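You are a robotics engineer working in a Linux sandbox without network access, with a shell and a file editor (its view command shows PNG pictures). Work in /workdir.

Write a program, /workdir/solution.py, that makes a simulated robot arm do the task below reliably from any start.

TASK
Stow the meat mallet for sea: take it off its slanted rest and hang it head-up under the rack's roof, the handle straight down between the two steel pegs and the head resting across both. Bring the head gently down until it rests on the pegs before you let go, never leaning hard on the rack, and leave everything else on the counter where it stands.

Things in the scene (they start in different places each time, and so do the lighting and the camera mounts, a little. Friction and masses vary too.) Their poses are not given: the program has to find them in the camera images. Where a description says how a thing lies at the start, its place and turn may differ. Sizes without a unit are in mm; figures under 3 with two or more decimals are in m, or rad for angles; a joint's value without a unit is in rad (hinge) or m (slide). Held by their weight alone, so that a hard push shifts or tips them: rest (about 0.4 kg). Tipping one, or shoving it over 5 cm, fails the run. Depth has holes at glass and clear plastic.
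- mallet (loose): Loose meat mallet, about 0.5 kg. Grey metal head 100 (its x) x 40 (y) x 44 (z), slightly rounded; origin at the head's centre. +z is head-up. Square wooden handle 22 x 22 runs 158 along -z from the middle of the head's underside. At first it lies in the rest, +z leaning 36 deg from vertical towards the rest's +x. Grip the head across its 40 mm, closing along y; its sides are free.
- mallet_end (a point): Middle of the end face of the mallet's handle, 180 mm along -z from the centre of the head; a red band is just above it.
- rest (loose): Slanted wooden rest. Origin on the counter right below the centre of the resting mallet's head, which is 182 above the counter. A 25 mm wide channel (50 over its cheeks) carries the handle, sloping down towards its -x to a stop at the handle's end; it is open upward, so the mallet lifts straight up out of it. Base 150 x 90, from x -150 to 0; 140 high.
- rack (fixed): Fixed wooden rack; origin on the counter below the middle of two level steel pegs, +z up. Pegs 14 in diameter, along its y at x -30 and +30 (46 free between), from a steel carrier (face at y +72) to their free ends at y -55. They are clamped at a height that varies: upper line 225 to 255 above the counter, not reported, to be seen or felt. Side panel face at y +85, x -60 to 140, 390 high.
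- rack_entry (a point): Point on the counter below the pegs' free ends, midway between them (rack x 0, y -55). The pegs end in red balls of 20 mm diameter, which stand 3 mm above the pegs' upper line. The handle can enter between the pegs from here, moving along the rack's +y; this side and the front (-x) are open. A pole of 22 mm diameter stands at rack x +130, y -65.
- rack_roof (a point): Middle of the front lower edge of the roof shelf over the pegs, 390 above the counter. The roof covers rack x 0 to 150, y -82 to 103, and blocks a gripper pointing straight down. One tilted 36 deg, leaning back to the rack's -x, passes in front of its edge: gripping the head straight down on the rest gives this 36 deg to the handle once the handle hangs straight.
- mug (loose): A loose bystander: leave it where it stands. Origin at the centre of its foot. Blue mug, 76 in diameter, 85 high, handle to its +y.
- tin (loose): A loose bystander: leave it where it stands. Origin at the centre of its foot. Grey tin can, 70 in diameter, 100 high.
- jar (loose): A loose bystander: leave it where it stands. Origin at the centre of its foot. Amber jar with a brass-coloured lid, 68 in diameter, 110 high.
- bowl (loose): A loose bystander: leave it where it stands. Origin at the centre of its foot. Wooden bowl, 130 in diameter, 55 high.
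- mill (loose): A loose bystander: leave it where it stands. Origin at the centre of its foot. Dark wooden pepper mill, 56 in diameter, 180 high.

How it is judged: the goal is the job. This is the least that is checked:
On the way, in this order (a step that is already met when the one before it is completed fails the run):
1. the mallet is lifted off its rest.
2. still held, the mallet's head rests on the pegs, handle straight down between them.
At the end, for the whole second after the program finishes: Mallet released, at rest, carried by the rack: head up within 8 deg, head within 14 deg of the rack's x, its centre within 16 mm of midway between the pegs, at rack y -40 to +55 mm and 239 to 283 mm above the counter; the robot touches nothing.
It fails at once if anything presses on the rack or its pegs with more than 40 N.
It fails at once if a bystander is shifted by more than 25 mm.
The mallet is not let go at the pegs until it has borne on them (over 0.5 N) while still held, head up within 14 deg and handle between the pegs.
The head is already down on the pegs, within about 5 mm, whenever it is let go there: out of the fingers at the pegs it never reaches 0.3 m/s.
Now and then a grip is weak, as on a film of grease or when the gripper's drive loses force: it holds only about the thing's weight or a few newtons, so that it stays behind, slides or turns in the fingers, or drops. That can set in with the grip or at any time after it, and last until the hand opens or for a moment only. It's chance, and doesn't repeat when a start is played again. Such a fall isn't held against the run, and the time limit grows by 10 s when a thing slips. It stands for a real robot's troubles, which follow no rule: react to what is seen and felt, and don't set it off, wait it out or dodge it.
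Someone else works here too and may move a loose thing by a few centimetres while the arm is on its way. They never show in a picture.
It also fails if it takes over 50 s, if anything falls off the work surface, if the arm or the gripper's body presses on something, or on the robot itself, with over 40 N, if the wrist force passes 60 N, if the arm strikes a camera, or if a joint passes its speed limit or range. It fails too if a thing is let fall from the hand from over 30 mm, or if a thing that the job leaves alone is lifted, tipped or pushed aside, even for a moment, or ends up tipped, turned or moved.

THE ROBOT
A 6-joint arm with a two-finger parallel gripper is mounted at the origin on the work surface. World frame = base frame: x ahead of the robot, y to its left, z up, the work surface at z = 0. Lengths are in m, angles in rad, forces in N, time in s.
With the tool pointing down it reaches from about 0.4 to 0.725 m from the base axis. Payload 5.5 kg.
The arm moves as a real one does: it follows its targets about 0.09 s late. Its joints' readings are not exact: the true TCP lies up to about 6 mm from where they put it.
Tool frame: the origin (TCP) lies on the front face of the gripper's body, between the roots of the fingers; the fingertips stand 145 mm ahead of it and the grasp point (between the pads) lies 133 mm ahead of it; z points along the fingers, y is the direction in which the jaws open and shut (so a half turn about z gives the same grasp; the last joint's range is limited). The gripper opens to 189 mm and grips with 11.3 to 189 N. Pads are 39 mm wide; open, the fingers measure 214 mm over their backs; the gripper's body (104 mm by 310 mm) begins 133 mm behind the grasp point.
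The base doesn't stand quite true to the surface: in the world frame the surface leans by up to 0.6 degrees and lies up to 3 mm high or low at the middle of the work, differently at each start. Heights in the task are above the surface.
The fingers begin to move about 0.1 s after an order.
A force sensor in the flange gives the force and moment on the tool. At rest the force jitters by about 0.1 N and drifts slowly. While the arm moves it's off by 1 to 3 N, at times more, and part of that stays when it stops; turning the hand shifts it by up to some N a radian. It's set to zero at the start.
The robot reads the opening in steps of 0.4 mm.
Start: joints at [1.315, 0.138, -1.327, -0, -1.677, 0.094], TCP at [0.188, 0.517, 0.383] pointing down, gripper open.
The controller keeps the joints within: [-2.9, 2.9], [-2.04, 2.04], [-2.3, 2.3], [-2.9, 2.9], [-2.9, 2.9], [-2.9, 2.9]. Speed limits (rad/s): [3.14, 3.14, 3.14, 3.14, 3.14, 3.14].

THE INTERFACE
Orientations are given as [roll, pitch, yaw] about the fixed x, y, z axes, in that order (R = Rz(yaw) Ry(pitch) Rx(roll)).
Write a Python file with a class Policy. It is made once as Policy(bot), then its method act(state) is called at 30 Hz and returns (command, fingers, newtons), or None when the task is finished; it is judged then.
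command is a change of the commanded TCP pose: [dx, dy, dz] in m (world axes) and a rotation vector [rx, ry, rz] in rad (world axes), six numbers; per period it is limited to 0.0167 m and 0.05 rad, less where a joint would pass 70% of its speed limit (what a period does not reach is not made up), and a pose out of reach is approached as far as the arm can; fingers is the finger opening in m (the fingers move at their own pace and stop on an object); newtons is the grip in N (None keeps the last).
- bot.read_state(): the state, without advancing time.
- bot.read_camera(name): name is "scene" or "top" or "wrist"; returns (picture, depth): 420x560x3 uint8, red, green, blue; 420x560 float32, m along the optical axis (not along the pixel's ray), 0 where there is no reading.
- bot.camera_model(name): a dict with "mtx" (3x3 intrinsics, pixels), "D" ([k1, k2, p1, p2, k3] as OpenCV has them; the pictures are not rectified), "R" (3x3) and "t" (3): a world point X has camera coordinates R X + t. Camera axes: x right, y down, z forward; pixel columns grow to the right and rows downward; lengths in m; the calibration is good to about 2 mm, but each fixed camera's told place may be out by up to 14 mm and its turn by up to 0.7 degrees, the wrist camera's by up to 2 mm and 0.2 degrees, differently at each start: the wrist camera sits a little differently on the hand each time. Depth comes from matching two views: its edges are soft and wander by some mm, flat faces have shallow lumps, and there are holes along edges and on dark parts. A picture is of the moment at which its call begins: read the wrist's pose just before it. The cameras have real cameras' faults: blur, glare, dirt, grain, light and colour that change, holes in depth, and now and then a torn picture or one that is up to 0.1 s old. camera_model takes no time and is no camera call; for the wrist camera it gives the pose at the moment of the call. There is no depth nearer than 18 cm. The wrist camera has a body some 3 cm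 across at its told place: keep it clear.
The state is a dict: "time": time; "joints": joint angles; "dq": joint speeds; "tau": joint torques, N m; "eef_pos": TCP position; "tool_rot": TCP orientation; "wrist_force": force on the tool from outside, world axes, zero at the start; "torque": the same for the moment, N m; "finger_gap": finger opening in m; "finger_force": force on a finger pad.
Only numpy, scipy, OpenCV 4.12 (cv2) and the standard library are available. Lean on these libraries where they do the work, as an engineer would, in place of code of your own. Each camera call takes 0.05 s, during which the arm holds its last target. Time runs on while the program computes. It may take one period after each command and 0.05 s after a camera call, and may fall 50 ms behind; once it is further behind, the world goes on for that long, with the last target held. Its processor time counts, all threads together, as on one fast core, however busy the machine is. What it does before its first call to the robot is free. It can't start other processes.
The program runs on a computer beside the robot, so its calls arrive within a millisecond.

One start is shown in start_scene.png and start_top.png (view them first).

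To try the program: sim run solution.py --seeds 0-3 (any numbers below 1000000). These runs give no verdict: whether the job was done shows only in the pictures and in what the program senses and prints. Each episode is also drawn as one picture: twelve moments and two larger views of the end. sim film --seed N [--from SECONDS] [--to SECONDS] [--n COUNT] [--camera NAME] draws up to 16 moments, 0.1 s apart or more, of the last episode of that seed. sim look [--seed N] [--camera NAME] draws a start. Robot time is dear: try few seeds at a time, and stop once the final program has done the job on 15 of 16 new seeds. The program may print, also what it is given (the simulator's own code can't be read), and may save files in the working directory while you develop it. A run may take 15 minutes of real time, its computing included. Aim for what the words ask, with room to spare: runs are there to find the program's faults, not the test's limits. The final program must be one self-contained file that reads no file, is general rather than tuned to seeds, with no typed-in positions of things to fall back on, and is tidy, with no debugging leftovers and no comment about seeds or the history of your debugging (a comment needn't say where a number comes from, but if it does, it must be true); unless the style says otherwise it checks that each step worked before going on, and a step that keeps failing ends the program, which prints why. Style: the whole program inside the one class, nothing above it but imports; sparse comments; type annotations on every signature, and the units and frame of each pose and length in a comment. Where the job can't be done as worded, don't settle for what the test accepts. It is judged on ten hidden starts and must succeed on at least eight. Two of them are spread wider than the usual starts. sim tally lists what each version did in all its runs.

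View /workdir/start_scene.png

View /workdir/start_top.png

```bash
cd /workdir; ls -la; sim --help; sim run --help; sim look --help; sim film --help; nproc; python3 -c "import matplotlib; print(matplotlib.__version__)"; python3 -V
```

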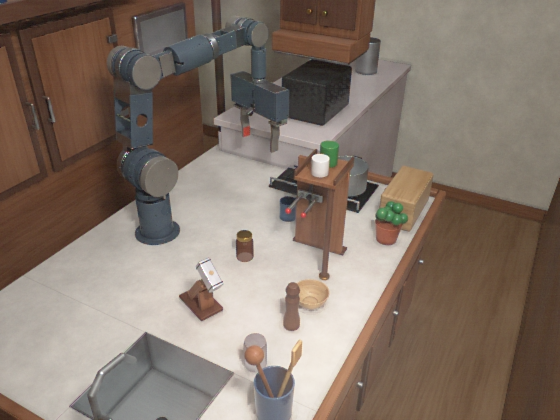

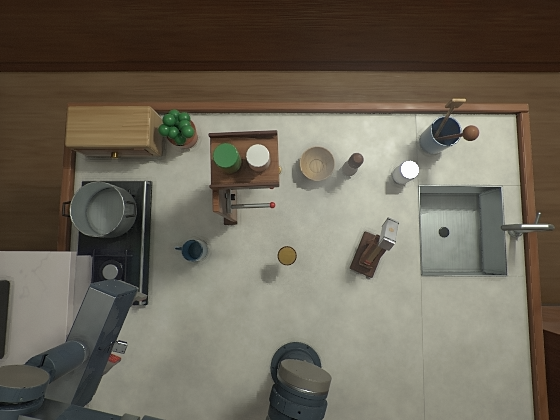

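```text
total 580
drwxr-xr-x  3 agent agent   4096 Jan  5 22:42 .
drwxr-xr-x 23 root  root    4096 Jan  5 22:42 ..
drwxr-xr-x  2 agent agent   4096 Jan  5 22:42 pics
-rw-r--r--  1 agent agent 304060 Jan  1  1970 start_scene.png
-rw-r--r--  1 agent agent 273864 Jan  1  1970 start_top.png
usage: sim [-h] {run,look,film,tally} ...

positional arguments:
  {run,look,film,tally}

options:
  -h, --help            show this help message and exit
usage: sim run [-h] [--seeds SEEDS] [--film] program

positional arguments:
  program

options:
  -h, --help     show this help message and exit
  --seeds SEEDS
  --film
usage: sim look [-h] [--seed SEED] [--camera CAMERA]

options:
  -h, --help       show this help message and exit
  --seed SEED
  --camera CAMERA
usage: sim film [-h] [--seed SEED] [--from START] [--to STOP] [--n N]
                [--camera CAMERA]

options:
  -h, --help       show this help message and exit
  --seed SEED
  --from START
  --to STOP
  --n N
  --camera CAMERA
4
Python 3.13.15
Traceback (most recent call last):
  File "<string>", line 1, in <module>
    import matplotlib; print(matplotlib.__version__)
    ^^^^^^^^^^^^^^^^^
ModuleNotFoundError: No module named 'matplotlib'
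```

```bash
cd /workdir; for s in 1 2 3 4 5 6; do sim look --seed $s --camera top; sim look --seed $s --camera scene; done; sim look --seed 1 --camera wrist; ls pics; sim tally
```

```text
picture: /workdir/pics/look_1.png
picture: /workdir/pics/look_2.png
picture: /workdir/pics/look_3.png
picture: /workdir/pics/look_4.png
picture: /workdir/pics/look_5.png
picture: /workdir/pics/look_6.png
picture: /workdir/pics/look_7.png
picture: /workdir/pics/look_8.png
picture: /workdir/pics/look_9.png
picture: /workdir/pics/look_10.png
picture: /workdir/pics/look_11.png
picture: /workdir/pics/look_12.png
picture: /workdir/pics/look_13.png
look_1.png
look_10.png
look_11.png
look_12.png
look_13.png
look_2.png
look_3.png
look_4.png
look_5.png
look_6.png
look_7.png
look_8.png
look_9.png
no runs yet
```

```bash
cd /workdir; python3 -c "
import cv2,numpy as np
im=[cv2.imread(f'pics/look_{i}.png') for i in range(1,14)]
print([i.shape for i in im])
t=im[0:12:2]; s=im[1:12:2]
cv2.imwrite('pics/tops.png',np.vstack([np.hstack(t[:3]),np.hstack(t[3:])]))
cv2.imwrite('pics/scenes.png',np.vstack([np.hstack(s[:3]),np.hstack(s[3:])]))
"
```

View /workdir/pics/tops.png

View /workdir/pics/scenes.png

View /workdir/pics/look_13.png

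```text
[(420, 560, 3), (420, 560, 3), (420, 560, 3), (420, 560, 3), (420, 560, 3), (420, 560, 3), (420, 560, 3), (420, 560, 3), (420, 560, 3), (420, 560, 3), (420, 560, 3), (420, 560, 3), (420, 560, 3)]
```

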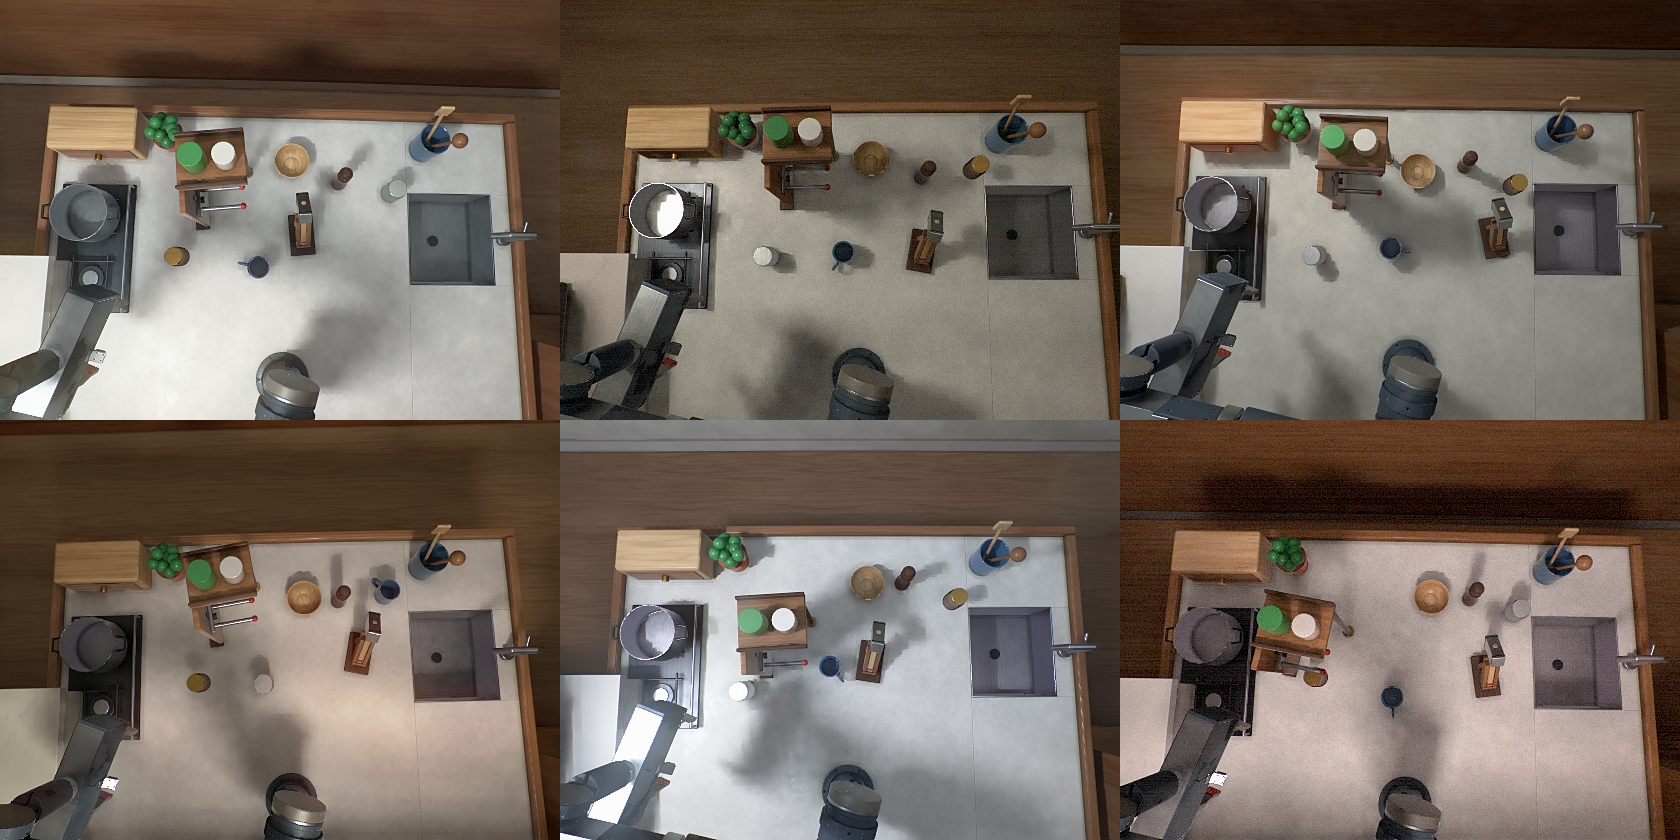

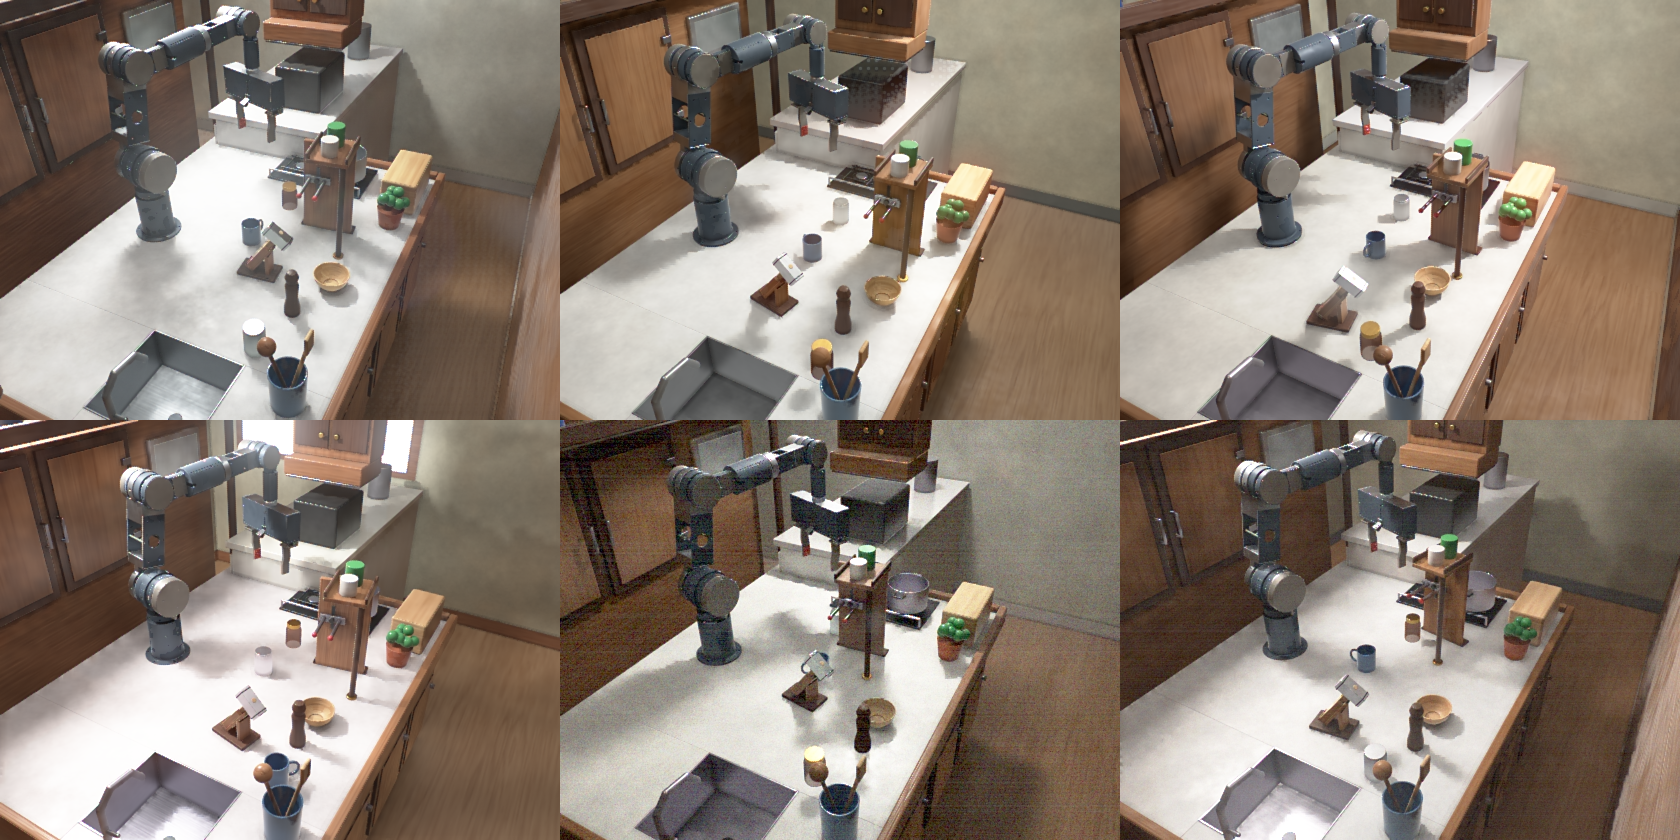

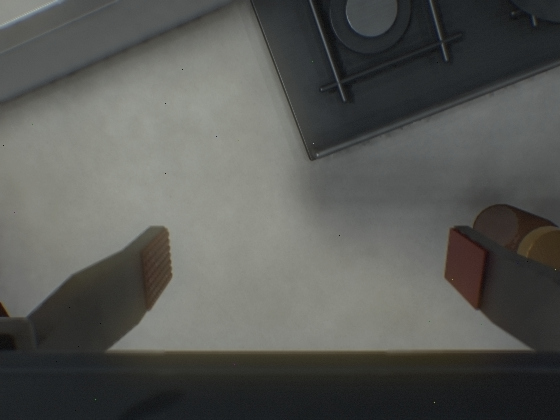

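```bash
cd /workdir; mkdir -p data; cat > dump0.py <<'E'
import numpy as np, pickle, time, os
class Policy:
    def __init__(s,bot):
        s.bot=bot
    def act(s,st):
        d={'st':st}
        for n in ('scene','top','wrist'):
            m=s.bot.camera_model(n); d[n]=(m,)+tuple(s.bot.read_camera(n))
        tag='%.6f'%d['top'][0]['t'][0]
        pickle.dump(d,open(f'data/start_{tag}.pkl','wb'))
        np.set_printoptions(precision=4,suppress=True)
        print(tag, st)
        for n in ('scene','top','wrist'):
            m=d[n][0]; R=np.array(m['R']); print(n,m,-R.T@np.array(m['t']))
        return None
E
sim run dump0.py --seeds 1-6; ls data
```

```text
seed 1: ran (1.45 s)
  peaks (forces smoothed over 0.04 s; joint_speed as a share of its limit): {'wrist_N': 0.05, 'joint_speed': 0.0}
  printed:
    0.010898 {'time': 0.0, 'joints': array([ 1.3146,  0.138 , -1.3278,  0.0001, -1.6767,  0.0936]), 'dq': array([-0.0007,  0.0006, -0.0028,  0.    ,  0.0037,  0.0025]), 'tau': array([ -0.4539, -53.9099,  49.7925,  -3.4424,   0.0684,   0.0066]), 'eef_pos': array([0.1884, 0.5167, 0.3826]), 'tool_rot': array([-3.1416,  0.0009,  1.221 ]), 'wrist_force': array([0., 0., 0.]), 'torque': array([0.0052, 0.0035, 0.002 ]), 'finger_force': 0.0, 'finger_gap': 0.188559}
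    scene {'mtx': array([[516.25  ,   0.    , 283.7875],
           [  0.    , 516.25  , 215.8875],
           [  0.    ,   0.    ,   1.    ]]), 'D': array([0., 0., 0., 0., 0.]), 'R': array([[ 0.898 ,  0.4394, -0.0213],
           [ 0.2331, -0.5162, -0.8241],
           [-0.3731,  0.7351, -0.566 ]]), 't': array([-0.5222,  0.0508,  2.1362])} [ 1.2542 -1.3148  1.2398]
    top {'mtx': array([[378.0992,   0.    , 283.5717],
           [  0.    , 377.6208, 209.7508],
           [  0.    ,   0.    ,   1.    ]]), 'D': array([-0.0562,  0.0644,  0.0006,  0.0008, -0.0208]), 'R': array([[ 0.0147, -0.9997,  0.0208],
           [-0.9923, -0.0172, -0.1229],
           [ 0.1232, -0.0188, -0.9922]]), 't': array([0.0109, 0.5823, 1.3097])} [0.4163 0.0456 1.3708]
    wrist {'mtx': array([[381.815 ,   0.    , 282.7375],
           [  0.    , 381.29  , 211.2938],
           [  0.    ,   0.    ,   1.    ]]), 'D': array([-0.0551,  0.0614, -0.0003,  0.0012, -0.0211]), 'R': array([[ 0.9393, -0.3431, -0.0004],
           [-0.3319, -0.9089,  0.2523],
           [-0.0869, -0.2368, -0.9677]]), 't': array([0.0196, 0.4989, 0.6297])} [0.2019 0.6093 0.4835]
seed 2: ran (1.45 s)
  peaks (forces smoothed over 0.04 s; joint_speed as a share of its limit): {'wrist_N': 0.06, 'joint_speed': 0.0}
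  printed:
    0.056501 {'time': 0.0, 'joints': array([ 1.3146,  0.138 , -1.3278,  0.0001, -1.6767,  0.0936]), 'dq': array([-0.0011, -0.0015,  0.0013,  0.0009,  0.0027, -0.0026]), 'tau': array([  0.0437, -71.1192,  49.7109,  -3.3512,  -0.0326,  -0.0052]), 'eef_pos': array([0.1884, 0.5167, 0.3826]), 'tool_rot': array([-3.1416,  0.0009,  1.221 ]), 'wrist_force': array([0., 0., 0.]), 'torque': array([-0.0001,  0.0008,  0.0006]), 'finger_force': 0.0, 'finger_gap': 0.188559}
    scene {'mtx': array([[516.25  ,   0.    , 283.7875],
           [  0.    , 516.25  , 215.8875],
           [  0.    ,   0.    ,   1.    ]]), 'D': array([0., 0., 0., 0., 0.]), 'R': array([[ 0.8926,  0.4503,  0.0198],
           [ 0.2593, -0.477 , -0.8398],
           [-0.3687,  0.7547, -0.5426]]), 't': array([-0.5251,  0.0885,  2.1108])} [ 1.2241 -1.3144  1.23  ]
    top {'mtx': array([[378.0992,   0.    , 283.5717],
           [  0.    , 377.6208, 209.7508],
           [  0.    ,   0.    ,   1.    ]]), 'D': array([-0.0562,  0.0644,  0.0006,  0.0008, -0.0208]), 'R': array([[ 0.0012, -0.9992, -0.0393],
           [-0.9915,  0.0039, -0.1301],
           [ 0.1302,  0.0392, -0.9907]]), 't': array([0.0565, 0.5833, 1.313 ])} [0.4074 0.0028 1.3789]
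    wrist {'mtx': array([[381.815 ,   0.    , 282.7375],
           [  0.    , 381.29  , 211.2938],
           [  0.    ,   0.    ,   1.    ]]), 'D': array([-0.0551,  0.0614, -0.0003,  0.0012, -0.0211]), 'R': array([[ 0.9393, -0.3431, -0.0004],
           [-0.3319, -0.9089,  0.2522],
           [-0.0869, -0.2368, -0.9677]]), 't': array([0.0196, 0.4989, 0.6297])} [0.2019 0.6093 0.4835]
seed 3: ran (1.45 s)
  peaks (forces smoothed over 0.04 s; joint_speed as a share of its limit): {'wrist_N': 0.07, 'joint_speed': 0.0}
  printed:
    0.005329 {'time': 0.0, 'joints': array([ 1.3146,  0.138 , -1.3278,  0.0001, -1.6767,  0.0936]), 'dq': array([-0.0016,  0.0016,  0.    ,  0.0018, -0.0004, -0.0019]), 'tau': array([  0.5139, -70.9905,  44.2533,  -2.5137,  -0.0117,  -0.0011]), 'eef_pos': array([0.1884, 0.5167, 0.3826]), 'tool_rot': array([-3.1416,  0.0009,  1.221 ]), 'wrist_force': array([0., 0., 0.]), 'torque': array([-0.0041,  0.0006,  0.0031]), 'finger_force': 0.0, 'finger_gap': 0.188559}
    scene {'mtx': array([[516.25  ,   0.    , 283.7875],
           [  0.    , 516.25  , 215.8875],
           [  0.    ,   0.    ,   1.    ]]), 'D': array([0., 0., 0., 0., 0.]), 'R': array([[ 0.8891,  0.4577,  0.0073],
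           [ 0.262 , -0.4956, -0.8281],
           [-0.3754,  0.7381, -0.5605]]), 't': array([-0.5077,  0.0553,  2.1227])} [ 1.2338 -1.307   1.2394]
    top {'mtx': array([[378.0992,   0.    , 283.5717],
           [  0.    , 377.6208, 209.7508],
           [  0.    ,   0.    ,   1.    ]]), 'D': array([-0.0562,  0.0644,  0.0006,  0.0008, -0.0208]), 'R': array([[ 0.0143, -0.9999, -0.0053],
           [-0.9952, -0.0137, -0.0965],
           [ 0.0965,  0.0066, -0.9953]]), 't': array([0.0053, 0.5581, 1.3589])} [0.4243 0.004  1.4065]
    wrist {'mtx': array([[381.815 ,   0.    , 282.7375],
           [  0.    , 381.29  , 211.2938],
           [  0.    ,   0.    ,   1.    ]]), 'D': array([-0.0551,  0.0614, -0.0003,  0.0012, -0.0211]), 'R': array([[ 0.9393, -0.3431, -0.0004],
           [-0.332 , -0.9089,  0.2522],
           [-0.0869, -0.2368, -0.9677]]), 't': array([0.0196, 0.4989, 0.6297])} [0.2019 0.6093 0.4835]
seed 4: ran (1.45 s)
  peaks (forces smoothed over 0.04 s; joint_speed as a share of its limit): {'wrist_N': 0.04, 'joint_speed': 0.0}
  printed:
    0.035436 {'time': 0.0, 'joints': array([ 1.3146,  0.138 , -1.3278,  0.0001, -1.6767,  0.0936]), 'dq': array([-0.0004,  0.0008, -0.0012, -0.0013, -0.0013,  0.0007]), 'tau': array([ -0.315 , -53.8842,  44.3006,  -2.6517,   0.0613,  -0.0039]), 'eef_pos': array([0.1884, 0.5167, 0.3826]), 'tool_rot': array([-3.1415,  0.0009,  1.221 ]), 'wrist_force': array([0., 0., 0.]), 'torque': array([ 0.0007, -0.0014,  0.0064]), 'finger_force': 0.0, 'finger_gap': 0.188559}
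    scene {'mtx': array([[516.25  ,   0.    , 283.7875],
           [  0.    , 516.25  , 215.8875],
           [  0.    ,   0.    ,   1.    ]]), 'D': array([0., 0., 0., 0., 0.]), 'R': array([[ 0.8698,  0.4933,  0.0052],
           [ 0.2707, -0.4684, -0.841 ],
           [-0.4124,  0.7329, -0.541 ]]), 't': array([-0.4692,  0.0836,  2.1627])} [ 1.2775 -1.3145  1.2428]
    top {'mtx': array([[378.0992,   0.    , 283.5717],
           [  0.    , 377.6208, 209.7508],
           [  0.    ,   0.    ,   1.    ]]), 'D': array([-0.0562,  0.0644,  0.0006,  0.0008, -0.0208]), 'R': array([[-0.0334, -0.9994, -0.0021],
           [-0.9923,  0.0335, -0.1193],
           [ 0.1193, -0.0019, -0.9929]]), 't': array([0.0354, 0.5925, 1.3319])} [0.4302 0.0182 1.3931]
    wrist {'mtx': array([[381.815 ,   0.    , 282.7375],
           [  0.    , 381.29  , 211.2938],
           [  0.    ,   0.    ,   1.    ]]), 'D': array([-0.0551,  0.0614, -0.0003,  0.0012, -0.0211]), 'R': array([[ 0.9393, -0.3431, -0.0004],
           [-0.3319, -0.9089,  0.2523],
           [-0.0869, -0.2368, -0.9677]]), 't': array([0.0196, 0.4989, 0.6297])} [0.2019 0.6093 0.4835]
seed 5: ran (1.45 s)
  peaks (forces smoothed over 0.04 s; joint_speed as a share of its limit): {'wrist_N': 0.06, 'joint_speed': 0.0}
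  printed:
    0.019095 {'time': 0.0, 'joints': array([ 1.3146,  0.138 , -1.3278,  0.0001, -1.6767,  0.0936]), 'dq': array([ 0.0009,  0.0034, -0.0025, -0.003 ,  0.0018, -0.0001]), 'tau': array([ -0.0766, -54.6301,  49.6929,  -2.6248,  -0.0527,   0.0033]), 'eef_pos': array([0.1884, 0.5167, 0.3826]), 'tool_rot': array([3.1416, 0.0009, 1.2211]), 'wrist_force': array([0., 0., 0.]), 'torque': array([-0.0062, -0.0022, -0.0005]), 'finger_force': 0.0, 'finger_gap': 0.188559}
    scene {'mtx': array([[516.25  ,   0.    , 283.7875],
           [  0.    , 516.25  , 215.8875],
           [  0.    ,   0.    ,   1.    ]]), 'D': array([0., 0., 0., 0., 0.]), 'R': array([[ 0.8846,  0.4664, -0.0024],
           [ 0.2537, -0.4855, -0.8366],
           [-0.3914,  0.7395, -0.5477]]), 't': array([-0.5049,  0.0652,  2.1525])} [ 1.2725 -1.3245  1.2323]
    top {'mtx': array([[378.0992,   0.    , 283.5717],
           [  0.    , 377.6208, 209.7508],
           [  0.    ,   0.    ,   1.    ]]), 'D': array([-0.0562,  0.0644,  0.0006,  0.0008, -0.0208]), 'R': array([[-0.0123, -0.9999, -0.0029],
           [-0.9929,  0.0125, -0.1184],
           [ 0.1184,  0.0014, -0.993 ]]), 't': array([0.0191, 0.5758, 1.34  ])} [0.4132 0.0099 1.3988]
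    wrist {'mtx': array([[381.815 ,   0.    , 282.7375],
           [  0.    , 381.29  , 211.2938],
           [  0.    ,   0.    ,   1.    ]]), 'D': array([-0.0551,  0.0614, -0.0003,  0.0012, -0.0211]), 'R': array([[ 0.9393, -0.3431, -0.0004],
           [-0.3319, -0.9089,  0.2523],
           [-0.0869, -0.2368, -0.9677]]), 't': array([0.0196, 0.4989, 0.6297])} [0.2019 0.6093 0.4835]
seed 6: ran (1.45 s)
  peaks (forces smoothed over 0.04 s; joint_speed as a share of its limit): {'wrist_N': 0.04, 'joint_speed': 0.0}
  printed:
    -0.004836 {'time': 0.0, 'joints': array([ 1.3146,  0.138 , -1.3278,  0.0001, -1.6767,  0.0936]), 'dq': array([-0.0016,  0.0028,  0.    , -0.0016, -0.0011,  0.001 ]), 'tau': array([ -0.4113, -70.5695,  44.2853,  -3.4285,   0.045 ,   0.0031]), 'eef_pos': array([0.1884, 0.5166, 0.3826]), 'tool_rot': array([-3.1416,  0.0009,  1.221 ]), 'wrist_force': array([0., 0., 0.]), 'torque': array([ 0.0008, -0.0041,  0.0028]), 'finger_force': 0.0, 'finger_gap': 0.188559}
    scene {'mtx': array([[516.25  ,   0.    , 283.7875],
           [  0.    , 516.25  , 215.8875],
           [  0.    ,   0.    ,   1.    ]]), 'D': array([0., 0., 0., 0., 0.]), 'R': array([[ 0.8731,  0.4874,  0.0116],
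           [ 0.2806, -0.4828, -0.8295],
           [-0.3987,  0.7275, -0.5584]]), 't': array([-0.486 ,  0.0509,  2.1547])} [ 1.2692 -1.306   1.251 ]
    top {'mtx': array([[378.0992,   0.    , 283.5717],
           [  0.    , 377.6208, 209.7508],
           [  0.    ,   0.    ,   1.    ]]), 'D': array([-0.0562,  0.0644,  0.0006,  0.0008, -0.0208]), 'R': array([[ 0.0216, -0.9996,  0.0158],
           [-0.9897, -0.0236, -0.1409],
           [ 0.1412, -0.0126, -0.9899]]), 't': array([-0.0048,  0.6012,  1.3044])} [0.411  0.0258 1.376 ]
    wrist {'mtx': array([[381.815 ,   0.    , 282.7375],
           [  0.    , 381.29  , 211.2938],
           [  0.    ,   0.    ,   1.    ]]), 'D': array([-0.0551,  0.0614, -0.0003,  0.0012, -0.0211]), 'R': array([[ 0.9393, -0.3431, -0.0004],
           [-0.3319, -0.9089,  0.2522],
           [-0.0869, -0.2368, -0.9677]]), 't': array([0.0196, 0.4989, 0.6297])} [0.2019 0.6093 0.4835]
6 run
start_-0.004836.pkl
start_0.005329.pkl
start_0.010898.pkl
start_0.019095.pkl
start_0.035436.pkl
start_0.056501.pkl
```

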